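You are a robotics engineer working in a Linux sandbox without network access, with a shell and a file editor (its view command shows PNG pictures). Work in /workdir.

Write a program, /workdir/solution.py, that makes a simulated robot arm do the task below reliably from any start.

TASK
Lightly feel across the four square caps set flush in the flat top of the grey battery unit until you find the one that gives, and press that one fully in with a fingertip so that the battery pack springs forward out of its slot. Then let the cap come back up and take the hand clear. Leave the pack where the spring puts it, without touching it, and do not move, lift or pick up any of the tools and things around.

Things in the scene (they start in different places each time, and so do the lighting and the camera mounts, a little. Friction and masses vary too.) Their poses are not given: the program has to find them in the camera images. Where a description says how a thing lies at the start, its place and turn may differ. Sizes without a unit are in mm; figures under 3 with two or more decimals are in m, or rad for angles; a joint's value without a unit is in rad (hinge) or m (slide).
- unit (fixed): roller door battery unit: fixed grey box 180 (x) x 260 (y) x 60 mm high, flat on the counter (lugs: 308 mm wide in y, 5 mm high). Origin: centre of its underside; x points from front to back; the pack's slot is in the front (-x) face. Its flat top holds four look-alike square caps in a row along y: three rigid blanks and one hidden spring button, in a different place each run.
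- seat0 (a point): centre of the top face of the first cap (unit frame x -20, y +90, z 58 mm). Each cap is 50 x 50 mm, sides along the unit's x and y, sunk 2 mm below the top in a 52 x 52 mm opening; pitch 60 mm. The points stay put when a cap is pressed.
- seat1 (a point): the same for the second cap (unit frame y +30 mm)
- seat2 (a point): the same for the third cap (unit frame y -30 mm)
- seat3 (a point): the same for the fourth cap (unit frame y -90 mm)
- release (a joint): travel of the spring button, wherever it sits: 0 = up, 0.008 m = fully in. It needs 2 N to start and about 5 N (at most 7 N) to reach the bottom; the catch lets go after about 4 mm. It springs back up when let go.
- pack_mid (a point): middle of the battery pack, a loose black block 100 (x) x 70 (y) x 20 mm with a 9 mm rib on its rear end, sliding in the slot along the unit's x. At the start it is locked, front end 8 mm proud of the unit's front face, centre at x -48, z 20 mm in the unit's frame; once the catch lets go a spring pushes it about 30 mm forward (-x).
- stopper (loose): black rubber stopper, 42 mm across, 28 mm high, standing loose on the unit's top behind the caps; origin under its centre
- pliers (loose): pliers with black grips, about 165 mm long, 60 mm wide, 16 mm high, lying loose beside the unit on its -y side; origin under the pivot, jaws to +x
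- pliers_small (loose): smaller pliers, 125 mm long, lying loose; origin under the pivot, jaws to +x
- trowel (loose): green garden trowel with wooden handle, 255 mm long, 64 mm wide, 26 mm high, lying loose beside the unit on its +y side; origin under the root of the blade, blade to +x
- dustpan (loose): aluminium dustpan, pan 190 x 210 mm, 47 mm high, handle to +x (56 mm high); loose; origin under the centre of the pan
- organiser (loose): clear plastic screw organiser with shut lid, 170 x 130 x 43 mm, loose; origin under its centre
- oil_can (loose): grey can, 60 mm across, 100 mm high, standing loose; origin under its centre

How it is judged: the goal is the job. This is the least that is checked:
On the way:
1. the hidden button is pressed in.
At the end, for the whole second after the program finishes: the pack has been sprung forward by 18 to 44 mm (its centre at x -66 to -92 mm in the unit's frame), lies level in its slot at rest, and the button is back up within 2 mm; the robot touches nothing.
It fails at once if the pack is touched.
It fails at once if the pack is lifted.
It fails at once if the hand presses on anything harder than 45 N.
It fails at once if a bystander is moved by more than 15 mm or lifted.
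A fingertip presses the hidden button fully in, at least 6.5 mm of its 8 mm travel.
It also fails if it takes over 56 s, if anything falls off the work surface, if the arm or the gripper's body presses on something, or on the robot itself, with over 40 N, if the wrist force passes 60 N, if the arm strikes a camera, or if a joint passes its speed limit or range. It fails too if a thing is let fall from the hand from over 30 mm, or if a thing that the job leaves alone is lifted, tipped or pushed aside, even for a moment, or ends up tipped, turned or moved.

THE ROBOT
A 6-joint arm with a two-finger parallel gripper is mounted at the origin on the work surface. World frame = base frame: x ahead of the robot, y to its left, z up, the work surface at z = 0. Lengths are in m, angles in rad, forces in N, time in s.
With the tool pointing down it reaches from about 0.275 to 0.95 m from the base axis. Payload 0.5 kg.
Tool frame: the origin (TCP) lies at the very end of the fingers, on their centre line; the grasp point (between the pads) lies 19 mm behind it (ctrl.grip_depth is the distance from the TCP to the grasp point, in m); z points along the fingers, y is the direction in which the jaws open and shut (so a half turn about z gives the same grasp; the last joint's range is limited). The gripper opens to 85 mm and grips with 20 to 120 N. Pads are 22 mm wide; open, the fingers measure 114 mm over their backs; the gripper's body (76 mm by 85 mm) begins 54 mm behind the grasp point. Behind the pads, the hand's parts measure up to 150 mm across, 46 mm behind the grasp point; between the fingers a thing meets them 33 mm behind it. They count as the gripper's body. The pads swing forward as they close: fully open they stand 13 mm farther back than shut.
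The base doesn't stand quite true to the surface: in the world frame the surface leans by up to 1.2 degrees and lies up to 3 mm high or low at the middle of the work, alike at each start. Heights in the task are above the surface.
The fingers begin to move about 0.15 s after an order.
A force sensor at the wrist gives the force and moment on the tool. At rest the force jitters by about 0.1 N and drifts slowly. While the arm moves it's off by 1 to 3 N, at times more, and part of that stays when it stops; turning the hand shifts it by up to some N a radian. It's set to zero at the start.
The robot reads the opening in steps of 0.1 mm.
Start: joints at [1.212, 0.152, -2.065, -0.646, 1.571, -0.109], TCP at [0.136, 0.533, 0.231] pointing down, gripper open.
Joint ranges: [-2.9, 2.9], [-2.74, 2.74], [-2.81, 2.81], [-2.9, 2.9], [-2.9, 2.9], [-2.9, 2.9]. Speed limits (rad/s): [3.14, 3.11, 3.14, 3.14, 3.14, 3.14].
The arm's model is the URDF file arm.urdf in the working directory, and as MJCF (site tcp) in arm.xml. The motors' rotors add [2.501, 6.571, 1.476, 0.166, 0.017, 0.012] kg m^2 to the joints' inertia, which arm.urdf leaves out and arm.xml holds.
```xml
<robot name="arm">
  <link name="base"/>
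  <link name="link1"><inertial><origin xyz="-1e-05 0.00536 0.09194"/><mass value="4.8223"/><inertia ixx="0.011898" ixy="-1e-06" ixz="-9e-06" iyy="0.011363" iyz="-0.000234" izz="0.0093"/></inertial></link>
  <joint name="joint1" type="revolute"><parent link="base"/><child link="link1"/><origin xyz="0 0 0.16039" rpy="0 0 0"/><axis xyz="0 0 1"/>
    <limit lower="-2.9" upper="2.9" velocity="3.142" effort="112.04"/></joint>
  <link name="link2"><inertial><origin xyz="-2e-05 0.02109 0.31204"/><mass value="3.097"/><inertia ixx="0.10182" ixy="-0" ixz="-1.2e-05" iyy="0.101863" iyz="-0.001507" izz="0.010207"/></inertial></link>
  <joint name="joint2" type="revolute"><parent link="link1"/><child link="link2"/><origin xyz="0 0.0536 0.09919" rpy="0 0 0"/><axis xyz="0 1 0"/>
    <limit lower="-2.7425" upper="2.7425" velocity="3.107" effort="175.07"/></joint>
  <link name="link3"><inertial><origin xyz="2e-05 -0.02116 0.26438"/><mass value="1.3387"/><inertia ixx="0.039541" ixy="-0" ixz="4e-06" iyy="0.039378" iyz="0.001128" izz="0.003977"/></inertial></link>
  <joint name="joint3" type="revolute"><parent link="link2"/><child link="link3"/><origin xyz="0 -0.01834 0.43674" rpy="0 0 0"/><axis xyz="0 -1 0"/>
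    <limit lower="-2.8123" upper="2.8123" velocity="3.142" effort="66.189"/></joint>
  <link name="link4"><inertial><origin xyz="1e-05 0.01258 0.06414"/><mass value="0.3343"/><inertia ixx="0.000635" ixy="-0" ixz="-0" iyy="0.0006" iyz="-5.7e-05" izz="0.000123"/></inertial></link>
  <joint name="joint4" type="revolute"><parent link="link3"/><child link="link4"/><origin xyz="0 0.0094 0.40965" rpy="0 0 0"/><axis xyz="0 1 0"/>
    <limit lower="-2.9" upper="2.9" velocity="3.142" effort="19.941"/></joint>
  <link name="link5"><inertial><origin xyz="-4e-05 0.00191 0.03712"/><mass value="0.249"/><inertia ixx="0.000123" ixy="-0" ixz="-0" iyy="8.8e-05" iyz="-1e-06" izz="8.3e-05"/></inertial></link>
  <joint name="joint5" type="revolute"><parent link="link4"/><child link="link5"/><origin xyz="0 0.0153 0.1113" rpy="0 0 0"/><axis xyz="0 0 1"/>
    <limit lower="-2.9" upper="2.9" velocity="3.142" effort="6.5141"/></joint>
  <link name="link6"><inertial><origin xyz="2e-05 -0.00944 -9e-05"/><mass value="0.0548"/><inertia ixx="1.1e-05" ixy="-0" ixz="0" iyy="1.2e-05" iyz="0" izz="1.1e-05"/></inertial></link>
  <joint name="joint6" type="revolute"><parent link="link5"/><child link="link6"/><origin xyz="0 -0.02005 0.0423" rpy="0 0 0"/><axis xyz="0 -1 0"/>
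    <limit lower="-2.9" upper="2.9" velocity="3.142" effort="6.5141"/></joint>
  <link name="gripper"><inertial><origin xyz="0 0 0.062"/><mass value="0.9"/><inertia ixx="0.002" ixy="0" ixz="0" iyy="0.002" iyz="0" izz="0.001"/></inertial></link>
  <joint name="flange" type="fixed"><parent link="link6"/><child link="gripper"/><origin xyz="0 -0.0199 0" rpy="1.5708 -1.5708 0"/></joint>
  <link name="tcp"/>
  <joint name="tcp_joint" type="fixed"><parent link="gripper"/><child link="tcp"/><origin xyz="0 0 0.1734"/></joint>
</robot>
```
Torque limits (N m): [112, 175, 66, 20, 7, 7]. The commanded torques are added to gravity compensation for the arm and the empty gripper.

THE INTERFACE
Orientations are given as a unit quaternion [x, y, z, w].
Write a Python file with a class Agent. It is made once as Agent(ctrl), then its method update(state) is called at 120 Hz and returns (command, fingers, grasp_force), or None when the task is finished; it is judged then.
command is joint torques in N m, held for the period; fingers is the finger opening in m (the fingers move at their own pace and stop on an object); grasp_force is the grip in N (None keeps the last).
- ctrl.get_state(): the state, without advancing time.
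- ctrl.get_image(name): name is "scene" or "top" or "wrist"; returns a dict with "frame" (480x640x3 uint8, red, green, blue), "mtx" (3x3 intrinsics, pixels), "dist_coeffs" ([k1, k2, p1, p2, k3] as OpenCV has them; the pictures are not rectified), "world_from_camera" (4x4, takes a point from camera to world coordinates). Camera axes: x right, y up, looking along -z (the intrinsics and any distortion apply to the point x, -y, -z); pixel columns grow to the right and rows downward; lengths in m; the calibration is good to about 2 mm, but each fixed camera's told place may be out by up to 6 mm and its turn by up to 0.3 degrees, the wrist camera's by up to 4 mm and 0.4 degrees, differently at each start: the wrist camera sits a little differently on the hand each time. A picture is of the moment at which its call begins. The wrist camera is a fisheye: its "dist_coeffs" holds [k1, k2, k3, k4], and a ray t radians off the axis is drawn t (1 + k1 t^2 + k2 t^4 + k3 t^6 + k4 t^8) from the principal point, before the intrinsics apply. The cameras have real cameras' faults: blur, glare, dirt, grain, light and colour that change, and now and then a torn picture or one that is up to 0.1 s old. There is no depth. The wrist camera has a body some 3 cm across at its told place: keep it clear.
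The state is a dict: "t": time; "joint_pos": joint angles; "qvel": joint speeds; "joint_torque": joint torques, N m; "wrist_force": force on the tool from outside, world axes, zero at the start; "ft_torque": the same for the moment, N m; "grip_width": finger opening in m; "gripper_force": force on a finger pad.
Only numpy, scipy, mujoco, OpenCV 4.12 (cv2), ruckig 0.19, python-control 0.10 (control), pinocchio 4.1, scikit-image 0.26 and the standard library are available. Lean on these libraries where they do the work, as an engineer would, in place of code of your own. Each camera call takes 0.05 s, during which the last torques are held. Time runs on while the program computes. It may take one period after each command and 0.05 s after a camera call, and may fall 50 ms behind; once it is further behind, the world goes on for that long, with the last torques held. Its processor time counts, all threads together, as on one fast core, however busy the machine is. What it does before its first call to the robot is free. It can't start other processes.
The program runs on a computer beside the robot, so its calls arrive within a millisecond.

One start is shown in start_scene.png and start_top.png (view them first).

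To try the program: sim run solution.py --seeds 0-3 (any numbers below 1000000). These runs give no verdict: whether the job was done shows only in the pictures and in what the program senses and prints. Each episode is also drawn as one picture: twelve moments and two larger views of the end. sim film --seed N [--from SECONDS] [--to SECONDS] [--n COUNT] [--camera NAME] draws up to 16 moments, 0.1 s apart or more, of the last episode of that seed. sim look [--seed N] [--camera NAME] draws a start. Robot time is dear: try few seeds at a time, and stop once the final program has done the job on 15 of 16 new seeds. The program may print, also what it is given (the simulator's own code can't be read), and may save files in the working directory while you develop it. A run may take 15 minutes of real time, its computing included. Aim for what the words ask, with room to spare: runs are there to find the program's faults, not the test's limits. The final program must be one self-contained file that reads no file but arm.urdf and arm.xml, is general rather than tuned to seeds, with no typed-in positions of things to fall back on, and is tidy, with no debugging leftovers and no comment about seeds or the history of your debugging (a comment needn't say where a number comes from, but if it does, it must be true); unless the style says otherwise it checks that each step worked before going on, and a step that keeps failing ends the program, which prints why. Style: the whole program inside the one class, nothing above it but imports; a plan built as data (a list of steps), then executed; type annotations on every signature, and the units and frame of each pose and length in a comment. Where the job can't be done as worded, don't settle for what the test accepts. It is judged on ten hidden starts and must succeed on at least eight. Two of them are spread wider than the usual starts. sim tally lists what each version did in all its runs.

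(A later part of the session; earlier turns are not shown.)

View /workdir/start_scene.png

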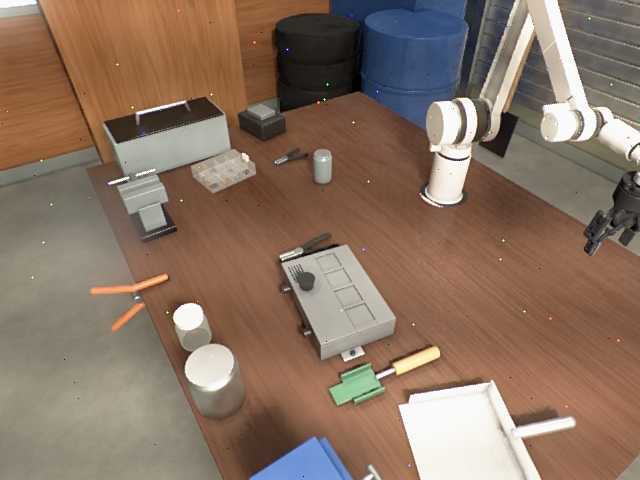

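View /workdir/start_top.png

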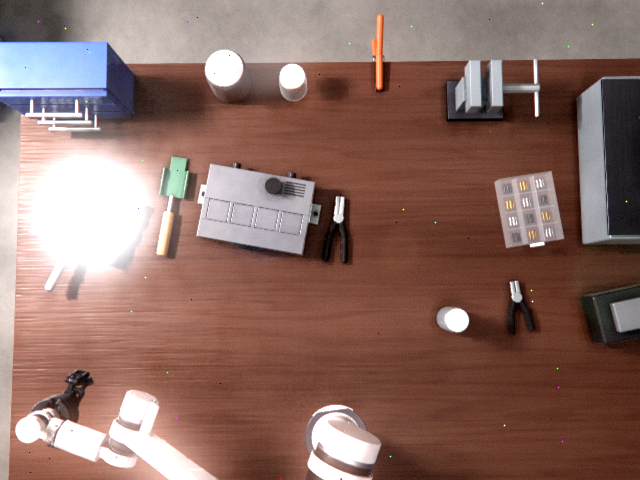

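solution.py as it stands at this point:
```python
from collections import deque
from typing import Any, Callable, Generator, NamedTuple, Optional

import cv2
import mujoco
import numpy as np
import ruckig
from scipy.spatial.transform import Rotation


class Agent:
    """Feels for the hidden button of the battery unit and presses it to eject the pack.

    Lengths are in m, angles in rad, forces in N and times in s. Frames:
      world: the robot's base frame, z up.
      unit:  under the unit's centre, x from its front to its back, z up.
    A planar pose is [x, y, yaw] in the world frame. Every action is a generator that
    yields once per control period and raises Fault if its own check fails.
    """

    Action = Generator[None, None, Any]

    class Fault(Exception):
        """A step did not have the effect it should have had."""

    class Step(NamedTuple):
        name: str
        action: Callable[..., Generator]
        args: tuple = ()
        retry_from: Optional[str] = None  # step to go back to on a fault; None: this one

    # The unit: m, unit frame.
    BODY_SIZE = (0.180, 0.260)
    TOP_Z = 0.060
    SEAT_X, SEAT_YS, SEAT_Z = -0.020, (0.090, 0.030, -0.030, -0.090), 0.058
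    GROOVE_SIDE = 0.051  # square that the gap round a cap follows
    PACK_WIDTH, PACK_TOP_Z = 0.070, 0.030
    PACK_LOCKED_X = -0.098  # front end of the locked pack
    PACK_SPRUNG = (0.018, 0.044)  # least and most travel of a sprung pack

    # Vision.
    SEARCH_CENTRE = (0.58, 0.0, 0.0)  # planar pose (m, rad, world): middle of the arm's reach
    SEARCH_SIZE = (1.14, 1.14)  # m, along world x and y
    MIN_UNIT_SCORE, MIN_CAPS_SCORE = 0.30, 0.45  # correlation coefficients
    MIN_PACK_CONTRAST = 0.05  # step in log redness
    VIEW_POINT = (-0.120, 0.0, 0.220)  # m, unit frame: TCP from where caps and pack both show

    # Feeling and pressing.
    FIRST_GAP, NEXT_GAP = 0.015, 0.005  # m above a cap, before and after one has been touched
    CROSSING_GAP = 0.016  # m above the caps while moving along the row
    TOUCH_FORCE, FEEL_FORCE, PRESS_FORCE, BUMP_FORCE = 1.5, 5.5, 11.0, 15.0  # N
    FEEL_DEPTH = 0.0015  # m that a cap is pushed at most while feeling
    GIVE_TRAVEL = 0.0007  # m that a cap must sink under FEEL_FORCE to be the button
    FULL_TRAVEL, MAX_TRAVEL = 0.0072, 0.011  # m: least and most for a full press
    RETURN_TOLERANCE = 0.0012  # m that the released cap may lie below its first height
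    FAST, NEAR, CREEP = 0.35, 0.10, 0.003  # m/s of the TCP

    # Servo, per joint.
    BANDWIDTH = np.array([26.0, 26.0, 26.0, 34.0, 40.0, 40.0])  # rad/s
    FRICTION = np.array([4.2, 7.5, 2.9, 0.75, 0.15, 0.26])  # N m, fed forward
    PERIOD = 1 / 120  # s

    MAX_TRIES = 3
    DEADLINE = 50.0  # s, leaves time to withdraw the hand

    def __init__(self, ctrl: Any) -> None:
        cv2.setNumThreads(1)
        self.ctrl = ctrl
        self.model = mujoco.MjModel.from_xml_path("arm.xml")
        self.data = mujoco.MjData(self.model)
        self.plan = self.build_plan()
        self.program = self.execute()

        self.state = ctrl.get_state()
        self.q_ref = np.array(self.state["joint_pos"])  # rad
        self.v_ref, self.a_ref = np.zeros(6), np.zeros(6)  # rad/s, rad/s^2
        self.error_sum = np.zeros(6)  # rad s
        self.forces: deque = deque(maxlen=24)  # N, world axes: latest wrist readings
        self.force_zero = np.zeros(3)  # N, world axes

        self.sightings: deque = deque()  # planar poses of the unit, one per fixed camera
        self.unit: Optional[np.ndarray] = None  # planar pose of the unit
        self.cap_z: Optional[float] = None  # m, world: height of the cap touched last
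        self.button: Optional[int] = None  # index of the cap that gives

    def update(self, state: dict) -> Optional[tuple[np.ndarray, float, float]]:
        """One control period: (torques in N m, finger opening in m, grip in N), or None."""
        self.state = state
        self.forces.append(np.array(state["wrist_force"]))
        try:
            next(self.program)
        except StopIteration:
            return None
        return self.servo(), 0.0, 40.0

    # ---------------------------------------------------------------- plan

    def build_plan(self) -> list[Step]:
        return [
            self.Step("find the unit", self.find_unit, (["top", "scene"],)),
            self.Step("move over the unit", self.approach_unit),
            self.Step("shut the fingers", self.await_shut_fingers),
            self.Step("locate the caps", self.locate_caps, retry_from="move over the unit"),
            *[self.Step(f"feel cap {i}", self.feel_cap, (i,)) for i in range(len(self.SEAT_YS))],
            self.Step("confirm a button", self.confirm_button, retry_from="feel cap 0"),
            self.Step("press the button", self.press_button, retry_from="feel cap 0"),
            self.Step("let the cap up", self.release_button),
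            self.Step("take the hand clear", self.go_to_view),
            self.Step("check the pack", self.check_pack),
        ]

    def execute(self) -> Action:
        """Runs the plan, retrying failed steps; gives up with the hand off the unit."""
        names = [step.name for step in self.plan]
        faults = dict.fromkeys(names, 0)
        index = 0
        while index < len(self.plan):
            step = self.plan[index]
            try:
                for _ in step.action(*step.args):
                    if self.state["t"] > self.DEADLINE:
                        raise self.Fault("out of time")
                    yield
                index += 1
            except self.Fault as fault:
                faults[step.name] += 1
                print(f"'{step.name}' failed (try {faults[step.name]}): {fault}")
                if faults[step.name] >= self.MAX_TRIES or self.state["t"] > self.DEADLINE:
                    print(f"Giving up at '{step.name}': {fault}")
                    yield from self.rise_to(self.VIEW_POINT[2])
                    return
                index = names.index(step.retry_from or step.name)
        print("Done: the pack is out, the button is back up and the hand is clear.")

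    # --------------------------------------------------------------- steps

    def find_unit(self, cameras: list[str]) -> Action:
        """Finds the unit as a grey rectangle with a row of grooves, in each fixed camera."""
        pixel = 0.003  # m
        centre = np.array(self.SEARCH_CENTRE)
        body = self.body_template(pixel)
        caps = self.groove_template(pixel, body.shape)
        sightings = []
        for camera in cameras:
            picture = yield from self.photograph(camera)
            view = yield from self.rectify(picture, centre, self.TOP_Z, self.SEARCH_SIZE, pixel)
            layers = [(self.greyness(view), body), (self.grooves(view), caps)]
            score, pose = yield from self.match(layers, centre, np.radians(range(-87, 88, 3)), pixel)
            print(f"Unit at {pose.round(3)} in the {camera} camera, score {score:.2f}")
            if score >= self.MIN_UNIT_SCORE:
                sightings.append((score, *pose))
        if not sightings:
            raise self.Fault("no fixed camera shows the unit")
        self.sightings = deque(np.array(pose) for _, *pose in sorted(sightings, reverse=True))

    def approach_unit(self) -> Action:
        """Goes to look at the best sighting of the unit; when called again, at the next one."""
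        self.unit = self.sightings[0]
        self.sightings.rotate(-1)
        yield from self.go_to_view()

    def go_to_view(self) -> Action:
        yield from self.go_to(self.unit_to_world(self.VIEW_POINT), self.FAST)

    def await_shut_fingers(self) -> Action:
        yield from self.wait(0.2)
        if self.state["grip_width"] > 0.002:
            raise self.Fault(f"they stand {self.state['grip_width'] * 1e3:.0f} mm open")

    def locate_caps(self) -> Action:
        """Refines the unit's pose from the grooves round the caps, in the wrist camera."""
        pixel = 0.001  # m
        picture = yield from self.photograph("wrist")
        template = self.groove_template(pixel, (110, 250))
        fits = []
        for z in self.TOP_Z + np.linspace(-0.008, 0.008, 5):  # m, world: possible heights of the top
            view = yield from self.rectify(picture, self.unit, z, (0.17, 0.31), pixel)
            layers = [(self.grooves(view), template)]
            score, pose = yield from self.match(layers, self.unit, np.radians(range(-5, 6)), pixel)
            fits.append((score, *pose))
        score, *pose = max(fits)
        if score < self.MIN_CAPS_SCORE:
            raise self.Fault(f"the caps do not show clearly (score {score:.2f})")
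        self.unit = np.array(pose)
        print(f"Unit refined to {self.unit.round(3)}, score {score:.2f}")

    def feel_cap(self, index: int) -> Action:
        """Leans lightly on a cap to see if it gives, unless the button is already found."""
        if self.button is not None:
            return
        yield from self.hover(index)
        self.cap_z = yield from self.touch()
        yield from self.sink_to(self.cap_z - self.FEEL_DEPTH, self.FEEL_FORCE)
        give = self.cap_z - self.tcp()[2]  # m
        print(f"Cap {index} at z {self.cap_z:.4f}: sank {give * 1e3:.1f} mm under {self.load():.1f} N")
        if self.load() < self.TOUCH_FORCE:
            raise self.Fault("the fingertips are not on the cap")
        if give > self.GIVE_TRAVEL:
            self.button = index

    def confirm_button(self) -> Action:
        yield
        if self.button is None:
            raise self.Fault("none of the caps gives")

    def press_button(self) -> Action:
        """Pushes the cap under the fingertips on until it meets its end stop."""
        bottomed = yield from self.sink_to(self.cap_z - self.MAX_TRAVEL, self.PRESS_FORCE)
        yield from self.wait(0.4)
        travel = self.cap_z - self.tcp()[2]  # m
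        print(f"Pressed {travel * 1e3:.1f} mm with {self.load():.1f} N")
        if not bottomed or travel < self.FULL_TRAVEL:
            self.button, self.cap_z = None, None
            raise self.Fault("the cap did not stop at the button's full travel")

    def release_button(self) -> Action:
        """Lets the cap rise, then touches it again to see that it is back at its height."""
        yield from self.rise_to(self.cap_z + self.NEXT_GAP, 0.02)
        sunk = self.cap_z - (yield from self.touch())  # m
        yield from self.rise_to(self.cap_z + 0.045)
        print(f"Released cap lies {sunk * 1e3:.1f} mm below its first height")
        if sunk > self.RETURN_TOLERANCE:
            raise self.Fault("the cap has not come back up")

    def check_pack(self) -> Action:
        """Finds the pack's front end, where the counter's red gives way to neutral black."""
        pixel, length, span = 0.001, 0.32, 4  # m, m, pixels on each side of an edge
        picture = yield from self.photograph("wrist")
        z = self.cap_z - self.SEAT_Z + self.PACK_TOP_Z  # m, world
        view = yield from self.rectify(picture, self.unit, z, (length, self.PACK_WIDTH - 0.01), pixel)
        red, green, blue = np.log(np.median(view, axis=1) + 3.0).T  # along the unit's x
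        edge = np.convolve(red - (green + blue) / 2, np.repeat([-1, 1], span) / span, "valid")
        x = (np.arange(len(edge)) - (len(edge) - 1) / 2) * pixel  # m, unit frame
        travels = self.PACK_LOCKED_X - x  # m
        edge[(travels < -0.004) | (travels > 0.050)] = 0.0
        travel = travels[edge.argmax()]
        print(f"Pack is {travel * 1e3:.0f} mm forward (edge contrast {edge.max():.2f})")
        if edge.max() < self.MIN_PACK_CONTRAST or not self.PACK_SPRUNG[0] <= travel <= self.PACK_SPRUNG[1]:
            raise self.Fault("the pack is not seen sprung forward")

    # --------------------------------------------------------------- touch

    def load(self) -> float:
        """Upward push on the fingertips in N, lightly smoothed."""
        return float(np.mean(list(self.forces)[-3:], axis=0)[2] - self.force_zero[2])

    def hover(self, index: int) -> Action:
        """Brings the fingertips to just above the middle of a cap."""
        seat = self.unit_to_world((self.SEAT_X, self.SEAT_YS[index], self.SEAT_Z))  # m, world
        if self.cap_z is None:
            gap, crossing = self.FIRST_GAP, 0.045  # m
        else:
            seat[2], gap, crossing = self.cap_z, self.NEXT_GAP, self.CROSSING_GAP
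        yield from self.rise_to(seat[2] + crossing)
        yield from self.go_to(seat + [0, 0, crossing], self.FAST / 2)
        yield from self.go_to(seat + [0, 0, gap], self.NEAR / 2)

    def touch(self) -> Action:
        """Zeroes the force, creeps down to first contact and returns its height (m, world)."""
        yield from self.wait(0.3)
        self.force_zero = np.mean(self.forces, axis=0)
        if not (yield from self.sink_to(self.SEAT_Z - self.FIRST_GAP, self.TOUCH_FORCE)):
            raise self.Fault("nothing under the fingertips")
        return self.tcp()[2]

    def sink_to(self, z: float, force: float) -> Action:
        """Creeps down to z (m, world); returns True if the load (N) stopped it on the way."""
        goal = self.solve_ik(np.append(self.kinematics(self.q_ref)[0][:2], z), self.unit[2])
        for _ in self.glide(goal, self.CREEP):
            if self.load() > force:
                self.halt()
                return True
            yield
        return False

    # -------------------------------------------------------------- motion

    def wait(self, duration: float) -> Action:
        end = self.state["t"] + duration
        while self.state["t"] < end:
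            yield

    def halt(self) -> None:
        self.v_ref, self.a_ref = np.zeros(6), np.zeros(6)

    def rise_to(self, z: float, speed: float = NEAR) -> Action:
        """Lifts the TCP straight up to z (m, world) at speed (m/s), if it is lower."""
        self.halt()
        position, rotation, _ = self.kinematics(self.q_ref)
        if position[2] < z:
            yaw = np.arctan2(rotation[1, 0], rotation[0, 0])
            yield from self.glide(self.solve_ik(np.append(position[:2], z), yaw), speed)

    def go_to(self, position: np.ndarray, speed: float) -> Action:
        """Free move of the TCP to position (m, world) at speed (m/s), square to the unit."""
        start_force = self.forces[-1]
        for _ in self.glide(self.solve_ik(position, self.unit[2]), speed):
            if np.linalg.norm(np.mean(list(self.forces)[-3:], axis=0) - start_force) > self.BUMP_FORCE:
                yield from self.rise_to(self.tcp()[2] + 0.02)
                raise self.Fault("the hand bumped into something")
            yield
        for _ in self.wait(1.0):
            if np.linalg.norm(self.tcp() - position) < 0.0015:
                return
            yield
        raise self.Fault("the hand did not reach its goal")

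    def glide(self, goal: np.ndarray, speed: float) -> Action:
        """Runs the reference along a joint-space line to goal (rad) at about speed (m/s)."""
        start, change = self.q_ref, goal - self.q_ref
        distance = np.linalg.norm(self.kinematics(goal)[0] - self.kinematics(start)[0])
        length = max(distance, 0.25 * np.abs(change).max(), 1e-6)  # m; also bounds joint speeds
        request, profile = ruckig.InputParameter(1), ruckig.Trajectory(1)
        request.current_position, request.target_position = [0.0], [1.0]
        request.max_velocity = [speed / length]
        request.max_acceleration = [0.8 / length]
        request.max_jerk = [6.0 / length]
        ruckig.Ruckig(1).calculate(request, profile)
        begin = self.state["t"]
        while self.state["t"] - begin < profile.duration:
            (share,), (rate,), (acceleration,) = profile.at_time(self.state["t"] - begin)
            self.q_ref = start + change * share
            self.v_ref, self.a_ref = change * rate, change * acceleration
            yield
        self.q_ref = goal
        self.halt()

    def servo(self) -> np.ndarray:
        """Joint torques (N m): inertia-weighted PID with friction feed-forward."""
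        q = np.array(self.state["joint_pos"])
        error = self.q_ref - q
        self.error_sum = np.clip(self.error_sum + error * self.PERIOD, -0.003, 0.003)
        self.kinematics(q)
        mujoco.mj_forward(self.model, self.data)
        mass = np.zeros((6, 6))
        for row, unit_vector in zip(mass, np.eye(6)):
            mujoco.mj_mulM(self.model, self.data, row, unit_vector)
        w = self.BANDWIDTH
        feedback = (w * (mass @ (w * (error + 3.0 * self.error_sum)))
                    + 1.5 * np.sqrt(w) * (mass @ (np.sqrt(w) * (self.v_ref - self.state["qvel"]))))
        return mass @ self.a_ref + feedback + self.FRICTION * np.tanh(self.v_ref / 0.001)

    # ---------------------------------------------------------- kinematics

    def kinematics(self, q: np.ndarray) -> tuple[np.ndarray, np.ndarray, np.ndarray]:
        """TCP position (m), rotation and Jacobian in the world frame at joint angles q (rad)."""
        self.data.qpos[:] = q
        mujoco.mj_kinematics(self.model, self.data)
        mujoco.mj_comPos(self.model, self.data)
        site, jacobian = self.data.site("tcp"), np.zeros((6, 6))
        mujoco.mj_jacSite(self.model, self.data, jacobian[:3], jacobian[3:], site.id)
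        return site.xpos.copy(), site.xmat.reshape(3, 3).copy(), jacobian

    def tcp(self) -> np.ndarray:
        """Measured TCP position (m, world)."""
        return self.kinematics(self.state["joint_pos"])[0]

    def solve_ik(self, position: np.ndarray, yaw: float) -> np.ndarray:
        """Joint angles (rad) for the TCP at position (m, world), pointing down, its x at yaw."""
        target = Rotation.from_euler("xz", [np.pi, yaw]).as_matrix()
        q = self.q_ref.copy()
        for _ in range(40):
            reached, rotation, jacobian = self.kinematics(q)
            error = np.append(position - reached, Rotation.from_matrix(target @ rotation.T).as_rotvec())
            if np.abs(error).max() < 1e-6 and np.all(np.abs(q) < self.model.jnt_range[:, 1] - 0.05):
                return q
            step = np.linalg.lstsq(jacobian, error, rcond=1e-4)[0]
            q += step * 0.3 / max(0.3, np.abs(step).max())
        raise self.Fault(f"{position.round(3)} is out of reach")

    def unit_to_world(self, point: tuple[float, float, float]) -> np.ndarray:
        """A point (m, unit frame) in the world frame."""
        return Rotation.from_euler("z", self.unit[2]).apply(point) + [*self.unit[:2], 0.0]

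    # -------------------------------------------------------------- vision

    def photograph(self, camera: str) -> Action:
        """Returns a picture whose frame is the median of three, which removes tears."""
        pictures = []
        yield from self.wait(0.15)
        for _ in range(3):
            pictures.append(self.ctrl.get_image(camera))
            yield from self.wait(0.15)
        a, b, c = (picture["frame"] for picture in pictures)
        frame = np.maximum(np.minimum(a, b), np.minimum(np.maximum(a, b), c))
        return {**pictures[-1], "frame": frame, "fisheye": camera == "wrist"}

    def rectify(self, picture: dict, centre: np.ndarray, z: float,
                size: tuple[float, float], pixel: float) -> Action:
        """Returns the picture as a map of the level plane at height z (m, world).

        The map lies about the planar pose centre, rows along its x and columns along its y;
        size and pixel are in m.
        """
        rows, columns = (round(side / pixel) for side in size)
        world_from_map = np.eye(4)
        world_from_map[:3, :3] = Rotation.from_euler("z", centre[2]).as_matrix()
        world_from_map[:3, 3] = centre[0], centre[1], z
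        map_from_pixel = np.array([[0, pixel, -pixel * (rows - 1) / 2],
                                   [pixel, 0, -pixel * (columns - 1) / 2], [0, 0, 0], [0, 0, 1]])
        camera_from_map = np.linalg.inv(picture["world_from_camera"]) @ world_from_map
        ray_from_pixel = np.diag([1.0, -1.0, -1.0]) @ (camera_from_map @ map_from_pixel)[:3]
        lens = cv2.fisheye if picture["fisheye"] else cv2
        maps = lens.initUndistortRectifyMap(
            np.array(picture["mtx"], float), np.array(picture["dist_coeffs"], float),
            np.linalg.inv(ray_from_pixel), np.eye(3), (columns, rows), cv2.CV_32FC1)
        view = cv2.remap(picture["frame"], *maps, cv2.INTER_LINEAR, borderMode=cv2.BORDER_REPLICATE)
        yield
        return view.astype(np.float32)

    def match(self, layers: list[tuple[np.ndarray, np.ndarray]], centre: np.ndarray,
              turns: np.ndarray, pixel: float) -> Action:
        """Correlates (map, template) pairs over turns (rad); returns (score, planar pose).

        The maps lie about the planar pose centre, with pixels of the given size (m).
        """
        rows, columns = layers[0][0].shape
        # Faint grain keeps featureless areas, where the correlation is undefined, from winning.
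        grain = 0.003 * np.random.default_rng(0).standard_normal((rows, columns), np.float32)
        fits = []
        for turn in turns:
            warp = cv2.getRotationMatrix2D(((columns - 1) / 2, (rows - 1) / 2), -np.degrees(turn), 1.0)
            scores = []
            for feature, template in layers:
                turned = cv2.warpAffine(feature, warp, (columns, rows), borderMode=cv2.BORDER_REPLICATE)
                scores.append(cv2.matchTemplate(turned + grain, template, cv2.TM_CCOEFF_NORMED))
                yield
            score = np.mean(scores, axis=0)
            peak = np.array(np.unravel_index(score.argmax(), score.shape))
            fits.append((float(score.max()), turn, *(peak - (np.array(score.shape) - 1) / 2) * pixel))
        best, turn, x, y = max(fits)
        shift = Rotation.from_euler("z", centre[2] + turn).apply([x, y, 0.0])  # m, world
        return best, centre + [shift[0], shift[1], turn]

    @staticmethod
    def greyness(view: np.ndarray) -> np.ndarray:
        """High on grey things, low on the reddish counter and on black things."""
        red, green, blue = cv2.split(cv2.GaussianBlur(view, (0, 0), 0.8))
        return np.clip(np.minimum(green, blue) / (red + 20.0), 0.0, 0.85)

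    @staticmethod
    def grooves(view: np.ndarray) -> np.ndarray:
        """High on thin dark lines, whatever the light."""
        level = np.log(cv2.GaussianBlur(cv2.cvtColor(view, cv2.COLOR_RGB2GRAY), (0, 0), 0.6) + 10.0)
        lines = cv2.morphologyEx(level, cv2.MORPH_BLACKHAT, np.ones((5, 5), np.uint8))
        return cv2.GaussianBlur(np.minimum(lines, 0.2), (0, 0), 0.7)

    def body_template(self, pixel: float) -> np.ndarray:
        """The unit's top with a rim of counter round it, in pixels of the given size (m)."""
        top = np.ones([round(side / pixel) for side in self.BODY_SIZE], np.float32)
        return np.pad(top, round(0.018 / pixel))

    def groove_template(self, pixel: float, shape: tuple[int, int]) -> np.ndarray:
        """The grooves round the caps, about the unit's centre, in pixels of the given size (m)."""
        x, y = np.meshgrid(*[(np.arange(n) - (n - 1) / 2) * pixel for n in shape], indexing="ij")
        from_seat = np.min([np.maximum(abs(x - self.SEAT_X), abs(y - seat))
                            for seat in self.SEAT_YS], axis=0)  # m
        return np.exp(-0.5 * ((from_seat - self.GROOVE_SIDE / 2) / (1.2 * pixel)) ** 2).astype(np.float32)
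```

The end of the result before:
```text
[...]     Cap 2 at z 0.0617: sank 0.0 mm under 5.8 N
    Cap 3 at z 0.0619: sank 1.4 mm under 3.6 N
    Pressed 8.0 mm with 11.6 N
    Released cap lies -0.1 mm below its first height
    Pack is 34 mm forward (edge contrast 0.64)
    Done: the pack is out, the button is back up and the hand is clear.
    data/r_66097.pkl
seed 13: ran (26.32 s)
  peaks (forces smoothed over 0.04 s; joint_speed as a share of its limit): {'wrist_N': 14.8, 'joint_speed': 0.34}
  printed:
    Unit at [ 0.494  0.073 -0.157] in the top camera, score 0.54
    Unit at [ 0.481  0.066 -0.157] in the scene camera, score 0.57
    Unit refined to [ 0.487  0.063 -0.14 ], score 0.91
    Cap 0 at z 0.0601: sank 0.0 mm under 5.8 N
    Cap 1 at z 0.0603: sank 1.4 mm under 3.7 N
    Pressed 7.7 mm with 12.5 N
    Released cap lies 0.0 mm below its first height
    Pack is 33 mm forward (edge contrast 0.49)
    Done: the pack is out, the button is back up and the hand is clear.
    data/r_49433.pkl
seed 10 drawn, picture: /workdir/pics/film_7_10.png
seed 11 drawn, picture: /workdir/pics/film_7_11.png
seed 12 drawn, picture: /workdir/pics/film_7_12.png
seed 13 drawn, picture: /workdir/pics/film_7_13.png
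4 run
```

```bash
cd /workdir; python - <<'E'
s=open('solution.py').read()
def r(a,b):
    global s
    assert a in s,a
    s=s.replace(a,b)
r("    CROSSING_GAP = 0.016  # m above the caps while moving along the row\n","    CROSSING_GAP = 0.016  # m above the caps while moving along the row\n    CLEAR_GAP = 0.045  # m above the caps on arriving and leaving; higher than the stopper\n")
r("self.FIRST_GAP, 0.045  # m","self.FIRST_GAP, self.CLEAR_GAP")
r("self.cap_z + 0.045","self.cap_z + self.CLEAR_GAP")
r("self.NEXT_GAP, 0.02)","self.NEXT_GAP, self.RELEASE)")
r("    FAST, NEAR, CREEP = 0.35, 0.10, 0.003  # m/s of the TCP\n","""
    # Motion of the TCP.
    FAST, NEAR, RELEASE, CREEP = 0.35, 0.10, 0.02, 0.003  # m/s
    ACCELERATION, JERK = 0.8, 6.0  # m/s^2, m/s^3
    GOAL_TOLERANCE, BACK_OFF = 0.0015, 0.02  # m
""")
r("[0.8 / length]","[self.ACCELERATION / length]");r("[6.0 / length]","[self.JERK / length]")
r("self.tcp()[2] + 0.02)","self.tcp()[2] + self.BACK_OFF)");r("position) < 0.0015","position) < self.GOAL_TOLERANCE")
r("0.0072, 0.011","0.007, 0.011")
r('''            if np.linalg.norm(np.mean(list(self.forces)[-3:], axis=0) - start_force) > self.BUMP_FORCE:''','''            if np.linalg.norm(self.force() - start_force) > self.BUMP_FORCE:''')
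r("start_force = self.forces[-1]","start_force = self.force()")
r('''    def load(self) -> float:
        """Upward push on the fingertips in N, lightly smoothed."""
        return float(np.mean(list(self.forces)[-3:], axis=0)[2] - self.force_zero[2])
''','''    def force(self) -> np.ndarray:
        """Wrist force (N, world axes), lightly smoothed."""
        return np.mean(list(self.forces)[-3:], axis=0)

    def load(self) -> float:
        """Upward push on the fingertips (N) since the force was last zeroed."""
        return float(self.force()[2] - self.force_zero[2])
''')
r('''        template = self.groove_template(pixel, (110, 250))
''','''        size = (0.17, 0.31)  # m, unit frame: the row of caps and 30 mm of search round it
        template = self.groove_template(pixel, (110, 250))
''');r("z, (0.17, 0.31), pixel","z, size, pixel")
r('''        edge[(travels < -0.004) | (travels > 0.050)] = 0.0
        travel = travels[edge.argmax()]
''','''        edge[(travels < -0.004) | (travels > 0.050)] = 0.0  # m: where the front end cannot be
        travel, (least, most) = travels[edge.argmax()], self.PACK_SPRUNG
''');r("self.PACK_SPRUNG[0] <= travel <= self.PACK_SPRUNG[1]","least <= travel <= most")
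r('''> 0.002:''','''> 0.002:  # m''')
r("round(0.018 / pixel))","round(0.018 / pixel))  # rim in m")
r("-0.003, 0.003)","-0.003, 0.003)  # rad s")
r('''    def go_to_view(self) -> Action:
''','''    def go_to_view(self) -> Action:
        """Moves high over the unit's front edge, clear of everything."""
''')
r('''            layers = [(self.greyness(view), body), (self.grooves(view), caps)]
            score, pose = yield from self.match(layers, centre, np.radians(range(-87, 88, 3)), pixel)''','''            layers = [(self.greyness(view), body), (self.grooves(view), caps)]
            score, pose = yield from self.match(layers, centre, turns, pixel)''')
r('''        body = self.body_template(pixel)
''','''        turns = np.radians(range(-87, 88, 3))  # every yaw with the slot on the robot's side
        body = self.body_template(pixel)
''')
r("    def halt(self) -> None:\n","    def halt(self) -> None:\n        \"\"\"Stops the reference where it is.\"\"\"\n")
open('solution.py','w').write(s)
E
cat solution.py; python -m pyflakes solution.py
cat > dev/inj.py <<'E'

_A=Agent
class Agent(_A):
    def find_unit(s,c):
        yield from super().find_unit(c)
        s.sightings.appendleft(s.sightings[0]+[0.03,0.2,0.4])
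    def feel_cap(s,i):
        yield from super().feel_cap(i)
        if i==0 and not hasattr(s,'lied'): s.lied=1; s.button=0
E
cat solution.py dev/inj.py > dev/injected.py; sim run dev/injected.py --seeds 12
python -c "
import cv2,numpy as np
cv2.imwrite('m.png',np.vstack([np.hstack([cv2.resize(cv2.imread(f'pics/film_7_{i}.png')[675:],None,fx=.75,fy=.75) for i in r]) for r in((10,11),(12,13))]))"
```

View /workdir/m.png

```text
from collections import deque
from typing import Any, Callable, Generator, NamedTuple, Optional

import cv2
import mujoco
import numpy as np
import ruckig
from scipy.spatial.transform import Rotation


class Agent:
    """Feels for the hidden button of the battery unit and presses it to eject the pack.

    Lengths are in m, angles in rad, forces in N and times in s. Frames:
      world: the robot's base frame, z up.
      unit:  under the unit's centre, x from its front to its back, z up.
    A planar pose is [x, y, yaw] in the world frame. Every action is a generator that
    yields once per control period and raises Fault if its own check fails.
    """

    Action = Generator[None, None, Any]

    class Fault(Exception):
        """A step did not have the effect it should have had."""

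    class Step(NamedTuple):
        name: str
        action: Callable[..., Generator]
        args: tuple = ()
        retry_from: Optional[str] = None  # step to go back to on a fault; None: this one

    # The unit: m, unit frame.
    BODY_SIZE = (0.180, 0.260)
    TOP_Z = 0.060
    SEAT_X, SEAT_YS, SEAT_Z = -0.020, (0.090, 0.030, -0.030, -0.090), 0.058
    GROOVE_SIDE = 0.051  # square that the gap round a cap follows
    PACK_WIDTH, PACK_TOP_Z = 0.070, 0.030
    PACK_LOCKED_X = -0.098  # front end of the locked pack
    PACK_SPRUNG = (0.018, 0.044)  # least and most travel of a sprung pack

    # Vision.
    SEARCH_CENTRE = (0.58, 0.0, 0.0)  # planar pose (m, rad, world): middle of the arm's reach
    SEARCH_SIZE = (1.14, 1.14)  # m, along world x and y
    MIN_UNIT_SCORE, MIN_CAPS_SCORE = 0.30, 0.45  # correlation coefficients
    MIN_PACK_CONTRAST = 0.05  # step in log redness
    VIEW_POINT = (-0.120, 0.0, 0.220)  # m, unit frame: TCP from where caps and pack both show

    # Feeling and pressing.
    FIRST_GAP, NEXT_GAP = 0.015, 0.005  # m above a cap, before and after one has been touched
    CROSSING_GAP = 0.016  # m above the caps while moving along the row
    CLEAR_GAP = 0.045  # m above the caps on arriving and leaving; higher than the stopper
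    TOUCH_FORCE, FEEL_FORCE, PRESS_FORCE, BUMP_FORCE = 1.5, 5.5, 11.0, 15.0  # N
    FEEL_DEPTH = 0.0015  # m that a cap is pushed at most while feeling
    GIVE_TRAVEL = 0.0007  # m that a cap must sink under FEEL_FORCE to be the button
    FULL_TRAVEL, MAX_TRAVEL = 0.007, 0.011  # m: least and most for a full press
    RETURN_TOLERANCE = 0.0012  # m that the released cap may lie below its first height

    # Motion of the TCP.
    FAST, NEAR, RELEASE, CREEP = 0.35, 0.10, 0.02, 0.003  # m/s
    ACCELERATION, JERK = 0.8, 6.0  # m/s^2, m/s^3
    GOAL_TOLERANCE, BACK_OFF = 0.0015, 0.02  # m

    # Servo, per joint.
    BANDWIDTH = np.array([26.0, 26.0, 26.0, 34.0, 40.0, 40.0])  # rad/s
    FRICTION = np.array([4.2, 7.5, 2.9, 0.75, 0.15, 0.26])  # N m, fed forward
    PERIOD = 1 / 120  # s

    MAX_TRIES = 3
    DEADLINE = 50.0  # s, leaves time to withdraw the hand

    def __init__(self, ctrl: Any) -> None:
        cv2.setNumThreads(1)
        self.ctrl = ctrl
        self.model = mujoco.MjModel.from_xml_path("arm.xml")
        self.data = mujoco.MjData(self.model)
        self.plan = self.build_plan()
        self.program = self.execute()

        self.state = ctrl.get_state()
        self.q_ref = np.array(self.state["joint_pos"])  # rad
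        self.v_ref, self.a_ref = np.zeros(6), np.zeros(6)  # rad/s, rad/s^2
        self.error_sum = np.zeros(6)  # rad s
        self.forces: deque = deque(maxlen=24)  # N, world axes: latest wrist readings
        self.force_zero = np.zeros(3)  # N, world axes

        self.sightings: deque = deque()  # planar poses of the unit, one per fixed camera
        self.unit: Optional[np.ndarray] = None  # planar pose of the unit
        self.cap_z: Optional[float] = None  # m, world: height of the cap touched last
        self.button: Optional[int] = None  # index of the cap that gives

    def update(self, state: dict) -> Optional[tuple[np.ndarray, float, float]]:
        """One control period: (torques in N m, finger opening in m, grip in N), or None."""
        self.state = state
        self.forces.append(np.array(state["wrist_force"]))
        try:
            next(self.program)
        except StopIteration:
            return None
        return self.servo(), 0.0, 40.0

    # ---------------------------------------------------------------- plan

    def build_plan(self) -> list[Step]:
        return [
            self.Step("find the unit", self.find_unit, (["top", "scene"],)),
            self.Step("move over the unit", self.approach_unit),
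            self.Step("shut the fingers", self.await_shut_fingers),
            self.Step("locate the caps", self.locate_caps, retry_from="move over the unit"),
            *[self.Step(f"feel cap {i}", self.feel_cap, (i,)) for i in range(len(self.SEAT_YS))],
            self.Step("confirm a button", self.confirm_button, retry_from="feel cap 0"),
            self.Step("press the button", self.press_button, retry_from="feel cap 0"),
            self.Step("let the cap up", self.release_button),
            self.Step("take the hand clear", self.go_to_view),
            self.Step("check the pack", self.check_pack),
        ]

    def execute(self) -> Action:
        """Runs the plan, retrying failed steps; gives up with the hand off the unit."""
        names = [step.name for step in self.plan]
        faults = dict.fromkeys(names, 0)
        index = 0
        while index < len(self.plan):
            step = self.plan[index]
            try:
                for _ in step.action(*step.args):
                    if self.state["t"] > self.DEADLINE:
                        raise self.Fault("out of time")
                    yield
                index += 1
            except self.Fault as fault:
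                faults[step.name] += 1
                print(f"'{step.name}' failed (try {faults[step.name]}): {fault}")
                if faults[step.name] >= self.MAX_TRIES or self.state["t"] > self.DEADLINE:
                    print(f"Giving up at '{step.name}': {fault}")
                    yield from self.rise_to(self.VIEW_POINT[2])
                    return
                index = names.index(step.retry_from or step.name)
        print("Done: the pack is out, the button is back up and the hand is clear.")

    # --------------------------------------------------------------- steps

    def find_unit(self, cameras: list[str]) -> Action:
        """Finds the unit as a grey rectangle with a row of grooves, in each fixed camera."""
        pixel = 0.003  # m
        centre = np.array(self.SEARCH_CENTRE)
        turns = np.radians(range(-87, 88, 3))  # every yaw with the slot on the robot's side
        body = self.body_template(pixel)
        caps = self.groove_template(pixel, body.shape)
        sightings = []
        for camera in cameras:
            picture = yield from self.photograph(camera)
            view = yield from self.rectify(picture, centre, self.TOP_Z, self.SEARCH_SIZE, pixel)
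            layers = [(self.greyness(view), body), (self.grooves(view), caps)]
            score, pose = yield from self.match(layers, centre, turns, pixel)
            print(f"Unit at {pose.round(3)} in the {camera} camera, score {score:.2f}")
            if score >= self.MIN_UNIT_SCORE:
                sightings.append((score, *pose))
        if not sightings:
            raise self.Fault("no fixed camera shows the unit")
        self.sightings = deque(np.array(pose) for _, *pose in sorted(sightings, reverse=True))

    def approach_unit(self) -> Action:
        """Goes to look at the best sighting of the unit; when called again, at the next one."""
        self.unit = self.sightings[0]
        self.sightings.rotate(-1)
        yield from self.go_to_view()

    def go_to_view(self) -> Action:
        """Moves high over the unit's front edge, clear of everything."""
        yield from self.go_to(self.unit_to_world(self.VIEW_POINT), self.FAST)

    def await_shut_fingers(self) -> Action:
        yield from self.wait(0.2)
        if self.state["grip_width"] > 0.002:  # m
            raise self.Fault(f"they stand {self.state['grip_width'] * 1e3:.0f} mm open")

    def locate_caps(self) -> Action:
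        """Refines the unit's pose from the grooves round the caps, in the wrist camera."""
        pixel = 0.001  # m
        picture = yield from self.photograph("wrist")
        size = (0.17, 0.31)  # m, unit frame: the row of caps and 30 mm of search round it
        template = self.groove_template(pixel, (110, 250))
        fits = []
        for z in self.TOP_Z + np.linspace(-0.008, 0.008, 5):  # m, world: possible heights of the top
            view = yield from self.rectify(picture, self.unit, z, size, pixel)
            layers = [(self.grooves(view), template)]
            score, pose = yield from self.match(layers, self.unit, np.radians(range(-5, 6)), pixel)
            fits.append((score, *pose))
        score, *pose = max(fits)
        if score < self.MIN_CAPS_SCORE:
            raise self.Fault(f"the caps do not show clearly (score {score:.2f})")
        self.unit = np.array(pose)
        print(f"Unit refined to {self.unit.round(3)}, score {score:.2f}")

    def feel_cap(self, index: int) -> Action:
        """Leans lightly on a cap to see if it gives, unless the button is already found."""
        if self.button is not None:
            return
        yield from self.hover(index)
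        self.cap_z = yield from self.touch()
        yield from self.sink_to(self.cap_z - self.FEEL_DEPTH, self.FEEL_FORCE)
        give = self.cap_z - self.tcp()[2]  # m
        print(f"Cap {index} at z {self.cap_z:.4f}: sank {give * 1e3:.1f} mm under {self.load():.1f} N")
        if self.load() < self.TOUCH_FORCE:
            raise self.Fault("the fingertips are not on the cap")
        if give > self.GIVE_TRAVEL:
            self.button = index

    def confirm_button(self) -> Action:
        yield
        if self.button is None:
            raise self.Fault("none of the caps gives")

    def press_button(self) -> Action:
        """Pushes the cap under the fingertips on until it meets its end stop."""
        bottomed = yield from self.sink_to(self.cap_z - self.MAX_TRAVEL, self.PRESS_FORCE)
        yield from self.wait(0.4)
        travel = self.cap_z - self.tcp()[2]  # m
        print(f"Pressed {travel * 1e3:.1f} mm with {self.load():.1f} N")
        if not bottomed or travel < self.FULL_TRAVEL:
            self.button, self.cap_z = None, None
            raise self.Fault("the cap did not stop at the button's full travel")

    def release_button(self) -> Action:
        """Lets the cap rise, then touches it again to see that it is back at its height."""
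        yield from self.rise_to(self.cap_z + self.NEXT_GAP, self.RELEASE)
        sunk = self.cap_z - (yield from self.touch())  # m
        yield from self.rise_to(self.cap_z + self.CLEAR_GAP)
        print(f"Released cap lies {sunk * 1e3:.1f} mm below its first height")
        if sunk > self.RETURN_TOLERANCE:
            raise self.Fault("the cap has not come back up")

    def check_pack(self) -> Action:
        """Finds the pack's front end, where the counter's red gives way to neutral black."""
        pixel, length, span = 0.001, 0.32, 4  # m, m, pixels on each side of an edge
        picture = yield from self.photograph("wrist")
        z = self.cap_z - self.SEAT_Z + self.PACK_TOP_Z  # m, world
        view = yield from self.rectify(picture, self.unit, z, (length, self.PACK_WIDTH - 0.01), pixel)
        red, green, blue = np.log(np.median(view, axis=1) + 3.0).T  # along the unit's x
        edge = np.convolve(red - (green + blue) / 2, np.repeat([-1, 1], span) / span, "valid")
        x = (np.arange(len(edge)) - (len(edge) - 1) / 2) * pixel  # m, unit frame
        travels = self.PACK_LOCKED_X - x  # m
        edge[(travels < -0.004) | (travels > 0.050)] = 0.0  # m: where the front end cannot be
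        travel, (least, most) = travels[edge.argmax()], self.PACK_SPRUNG
        print(f"Pack is {travel * 1e3:.0f} mm forward (edge contrast {edge.max():.2f})")
        if edge.max() < self.MIN_PACK_CONTRAST or not least <= travel <= most:
            raise self.Fault("the pack is not seen sprung forward")

    # --------------------------------------------------------------- touch

    def force(self) -> np.ndarray:
        """Wrist force (N, world axes), lightly smoothed."""
        return np.mean(list(self.forces)[-3:], axis=0)

    def load(self) -> float:
        """Upward push on the fingertips (N) since the force was last zeroed."""
        return float(self.force()[2] - self.force_zero[2])

    def hover(self, index: int) -> Action:
        """Brings the fingertips to just above the middle of a cap."""
        seat = self.unit_to_world((self.SEAT_X, self.SEAT_YS[index], self.SEAT_Z))  # m, world
        if self.cap_z is None:
            gap, crossing = self.FIRST_GAP, self.CLEAR_GAP
        else:
            seat[2], gap, crossing = self.cap_z, self.NEXT_GAP, self.CROSSING_GAP
        yield from self.rise_to(seat[2] + crossing)
        yield from self.go_to(seat + [0, 0, crossing], self.FAST / 2)
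        yield from self.go_to(seat + [0, 0, gap], self.NEAR / 2)

    def touch(self) -> Action:
        """Zeroes the force, creeps down to first contact and returns its height (m, world)."""
        yield from self.wait(0.3)
        self.force_zero = np.mean(self.forces, axis=0)
        if not (yield from self.sink_to(self.SEAT_Z - self.FIRST_GAP, self.TOUCH_FORCE)):
            raise self.Fault("nothing under the fingertips")
        return self.tcp()[2]

    def sink_to(self, z: float, force: float) -> Action:
        """Creeps down to z (m, world); returns True if the load (N) stopped it on the way."""
        goal = self.solve_ik(np.append(self.kinematics(self.q_ref)[0][:2], z), self.unit[2])
        for _ in self.glide(goal, self.CREEP):
            if self.load() > force:
                self.halt()
                return True
            yield
        return False

    # -------------------------------------------------------------- motion

    def wait(self, duration: float) -> Action:
        end = self.state["t"] + duration
        while self.state["t"] < end:
            yield

    def halt(self) -> None:
        """Stops the reference where it is."""
        self.v_ref, self.a_ref = np.zeros(6), np.zeros(6)

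    def rise_to(self, z: float, speed: float = NEAR) -> Action:
        """Lifts the TCP straight up to z (m, world) at speed (m/s), if it is lower."""
        self.halt()
        position, rotation, _ = self.kinematics(self.q_ref)
        if position[2] < z:
            yaw = np.arctan2(rotation[1, 0], rotation[0, 0])
            yield from self.glide(self.solve_ik(np.append(position[:2], z), yaw), speed)

    def go_to(self, position: np.ndarray, speed: float) -> Action:
        """Free move of the TCP to position (m, world) at speed (m/s), square to the unit."""
        start_force = self.force()
        for _ in self.glide(self.solve_ik(position, self.unit[2]), speed):
            if np.linalg.norm(self.force() - start_force) > self.BUMP_FORCE:
                yield from self.rise_to(self.tcp()[2] + self.BACK_OFF)
                raise self.Fault("the hand bumped into something")
            yield
        for _ in self.wait(1.0):
            if np.linalg.norm(self.tcp() - position) < self.GOAL_TOLERANCE:
                return
            yield
        raise self.Fault("the hand did not reach its goal")

    def glide(self, goal: np.ndarray, speed: float) -> Action:
        """Runs the reference along a joint-space line to goal (rad) at about speed (m/s)."""
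        start, change = self.q_ref, goal - self.q_ref
        distance = np.linalg.norm(self.kinematics(goal)[0] - self.kinematics(start)[0])
        length = max(distance, 0.25 * np.abs(change).max(), 1e-6)  # m; also bounds joint speeds
        request, profile = ruckig.InputParameter(1), ruckig.Trajectory(1)
        request.current_position, request.target_position = [0.0], [1.0]
        request.max_velocity = [speed / length]
        request.max_acceleration = [self.ACCELERATION / length]
        request.max_jerk = [self.JERK / length]
        ruckig.Ruckig(1).calculate(request, profile)
        begin = self.state["t"]
        while self.state["t"] - begin < profile.duration:
            (share,), (rate,), (acceleration,) = profile.at_time(self.state["t"] - begin)
            self.q_ref = start + change * share
            self.v_ref, self.a_ref = change * rate, change * acceleration
            yield
        self.q_ref = goal
        self.halt()

    def servo(self) -> np.ndarray:
        """Joint torques (N m): inertia-weighted PID with friction feed-forward."""
        q = np.array(self.state["joint_pos"])
        error = self.q_ref - q
        self.error_sum = np.clip(self.error_sum + error * self.PERIOD, -0.003, 0.003)  # rad s
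        self.kinematics(q)
        mujoco.mj_forward(self.model, self.data)
        mass = np.zeros((6, 6))
        for row, unit_vector in zip(mass, np.eye(6)):
            mujoco.mj_mulM(self.model, self.data, row, unit_vector)
        w = self.BANDWIDTH
        feedback = (w * (mass @ (w * (error + 3.0 * self.error_sum)))
                    + 1.5 * np.sqrt(w) * (mass @ (np.sqrt(w) * (self.v_ref - self.state["qvel"]))))
        return mass @ self.a_ref + feedback + self.FRICTION * np.tanh(self.v_ref / 0.001)

    # ---------------------------------------------------------- kinematics

    def kinematics(self, q: np.ndarray) -> tuple[np.ndarray, np.ndarray, np.ndarray]:
        """TCP position (m), rotation and Jacobian in the world frame at joint angles q (rad)."""
        self.data.qpos[:] = q
        mujoco.mj_kinematics(self.model, self.data)
        mujoco.mj_comPos(self.model, self.data)
        site, jacobian = self.data.site("tcp"), np.zeros((6, 6))
        mujoco.mj_jacSite(self.model, self.data, jacobian[:3], jacobian[3:], site.id)
        return site.xpos.copy(), site.xmat.reshape(3, 3).copy(), jacobian

    def tcp(self) -> np.ndarray:
        """Measured TCP position (m, world)."""
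        return self.kinematics(self.state["joint_pos"])[0]

    def solve_ik(self, position: np.ndarray, yaw: float) -> np.ndarray:
        """Joint angles (rad) for the TCP at position (m, world), pointing down, its x at yaw."""
        target = Rotation.from_euler("xz", [np.pi, yaw]).as_matrix()
        q = self.q_ref.copy()
        for _ in range(40):
            reached, rotation, jacobian = self.kinematics(q)
            error = np.append(position - reached, Rotation.from_matrix(target @ rotation.T).as_rotvec())
            if np.abs(error).max() < 1e-6 and np.all(np.abs(q) < self.model.jnt_range[:, 1] - 0.05):
                return q
            step = np.linalg.lstsq(jacobian, error, rcond=1e-4)[0]
            q += step * 0.3 / max(0.3, np.abs(step).max())
        raise self.Fault(f"{position.round(3)} is out of reach")

    def unit_to_world(self, point: tuple[float, float, float]) -> np.ndarray:
        """A point (m, unit frame) in the world frame."""
        return Rotation.from_euler("z", self.unit[2]).apply(point) + [*self.unit[:2], 0.0]

    # -------------------------------------------------------------- vision

    def photograph(self, camera: str) -> Action:
        """Returns a picture whose frame is the median of three, which removes tears."""
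        pictures = []
        yield from self.wait(0.15)
        for _ in range(3):
            pictures.append(self.ctrl.get_image(camera))
            yield from self.wait(0.15)
        a, b, c = (picture["frame"] for picture in pictures)
        frame = np.maximum(np.minimum(a, b), np.minimum(np.maximum(a, b), c))
        return {**pictures[-1], "frame": frame, "fisheye": camera == "wrist"}

    def rectify(self, picture: dict, centre: np.ndarray, z: float,
                size: tuple[float, float], pixel: float) -> Action:
        """Returns the picture as a map of the level plane at height z (m, world).

        The map lies about the planar pose centre, rows along its x and columns along its y;
        size and pixel are in m.
        """
        rows, columns = (round(side / pixel) for side in size)
        world_from_map = np.eye(4)
        world_from_map[:3, :3] = Rotation.from_euler("z", centre[2]).as_matrix()
        world_from_map[:3, 3] = centre[0], centre[1], z
        map_from_pixel = np.array([[0, pixel, -pixel * (rows - 1) / 2],
                                   [pixel, 0, -pixel * (columns - 1) / 2], [0, 0, 0], [0, 0, 1]])
        camera_from_map = np.linalg.inv(picture["world_from_camera"]) @ world_from_map
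        ray_from_pixel = np.diag([1.0, -1.0, -1.0]) @ (camera_from_map @ map_from_pixel)[:3]
        lens = cv2.fisheye if picture["fisheye"] else cv2
        maps = lens.initUndistortRectifyMap(
            np.array(picture["mtx"], float), np.array(picture["dist_coeffs"], float),
            np.linalg.inv(ray_from_pixel), np.eye(3), (columns, rows), cv2.CV_32FC1)
        view = cv2.remap(picture["frame"], *maps, cv2.INTER_LINEAR, borderMode=cv2.BORDER_REPLICATE)
        yield
        return view.astype(np.float32)

    def match(self, layers: list[tuple[np.ndarray, np.ndarray]], centre: np.ndarray,
              turns: np.ndarray, pixel: float) -> Action:
        """Correlates (map, template) pairs over turns (rad); returns (score, planar pose).

        The maps lie about the planar pose centre, with pixels of the given size (m).
        """
        rows, columns = layers[0][0].shape
        # Faint grain keeps featureless areas, where the correlation is undefined, from winning.
        grain = 0.003 * np.random.default_rng(0).standard_normal((rows, columns), np.float32)
        fits = []
        for turn in turns:
            warp = cv2.getRotationMatrix2D(((columns - 1) / 2, (rows - 1) / 2), -np.degrees(turn), 1.0)
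            scores = []
            for feature, template in layers:
                turned = cv2.warpAffine(feature, warp, (columns, rows), borderMode=cv2.BORDER_REPLICATE)
                scores.append(cv2.matchTemplate(turned + grain, template, cv2.TM_CCOEFF_NORMED))
                yield
            score = np.mean(scores, axis=0)
            peak = np.array(np.unravel_index(score.argmax(), score.shape))
            fits.append((float(score.max()), turn, *(peak - (np.array(score.shape) - 1) / 2) * pixel))
        best, turn, x, y = max(fits)
        shift = Rotation.from_euler("z", centre[2] + turn).apply([x, y, 0.0])  # m, world
        return best, centre + [shift[0], shift[1], turn]

    @staticmethod
    def greyness(view: np.ndarray) -> np.ndarray:
        """High on grey things, low on the reddish counter and on black things."""
        red, green, blue = cv2.split(cv2.GaussianBlur(view, (0, 0), 0.8))
        return np.clip(np.minimum(green, blue) / (red + 20.0), 0.0, 0.85)

    @staticmethod
    def grooves(view: np.ndarray) -> np.ndarray:
        """High on thin dark lines, whatever the light."""
        level = np.log(cv2.GaussianBlur(cv2.cvtColor(view, cv2.COLOR_RGB2GRAY), (0, 0), 0.6) + 10.0)
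        lines = cv2.morphologyEx(level, cv2.MORPH_BLACKHAT, np.ones((5, 5), np.uint8))
        return cv2.GaussianBlur(np.minimum(lines, 0.2), (0, 0), 0.7)

    def body_template(self, pixel: float) -> np.ndarray:
        """The unit's top with a rim of counter round it, in pixels of the given size (m)."""
        top = np.ones([round(side / pixel) for side in self.BODY_SIZE], np.float32)
        return np.pad(top, round(0.018 / pixel))  # rim in m

    def groove_template(self, pixel: float, shape: tuple[int, int]) -> np.ndarray:
        """The grooves round the caps, about the unit's centre, in pixels of the given size (m)."""
        x, y = np.meshgrid(*[(np.arange(n) - (n - 1) / 2) * pixel for n in shape], indexing="ij")
        from_seat = np.min([np.maximum(abs(x - self.SEAT_X), abs(y - seat))
                            for seat in self.SEAT_YS], axis=0)  # m
        return np.exp(-0.5 * ((from_seat - self.GROOVE_SIDE / 2) / (1.2 * pixel)) ** 2).astype(np.float32)
seed 12: ran (42.3 s)
  peaks (forces smoothed over 0.04 s; joint_speed as a share of its limit): {'wrist_N': 14.34, 'joint_speed': 0.21}
  printed:
    Unit at [ 0.66   0.015 -0.209] in the top camera, score 0.57
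    Unit at [ 0.661  0.006 -0.209] in the scene camera, score 0.53
    'locate the caps' failed (try 1): the caps do not show clearly (score 0.18)
    Unit refined to [ 0.66   0.007 -0.192], score 0.93
    Cap 0 at z 0.0612: sank 0.1 mm under 6.0 N
    Pressed 0.1 mm with 11.8 N
    'press the button' failed (try 1): the cap did not stop at the button's full travel
    Cap 0 at z 0.0612: sank 0.0 mm under 5.6 N
    Cap 1 at z 0.0615: sank 0.0 mm under 6.0 N
    Cap 2 at z 0.0617: sank 0.0 mm under 6.1 N
    Cap 3 at z 0.0619: sank 1.4 mm under 3.6 N
    Pressed 8.1 mm with 11.6 N
    Released cap lies -0.1 mm below its first height
    Pack is 34 mm forward (edge contrast 0.59)
    Done: the pack is out, the button is back up and the hand is clear.
seed 12 drawn, picture: /workdir/pics/film_8_12.png
1 run
```

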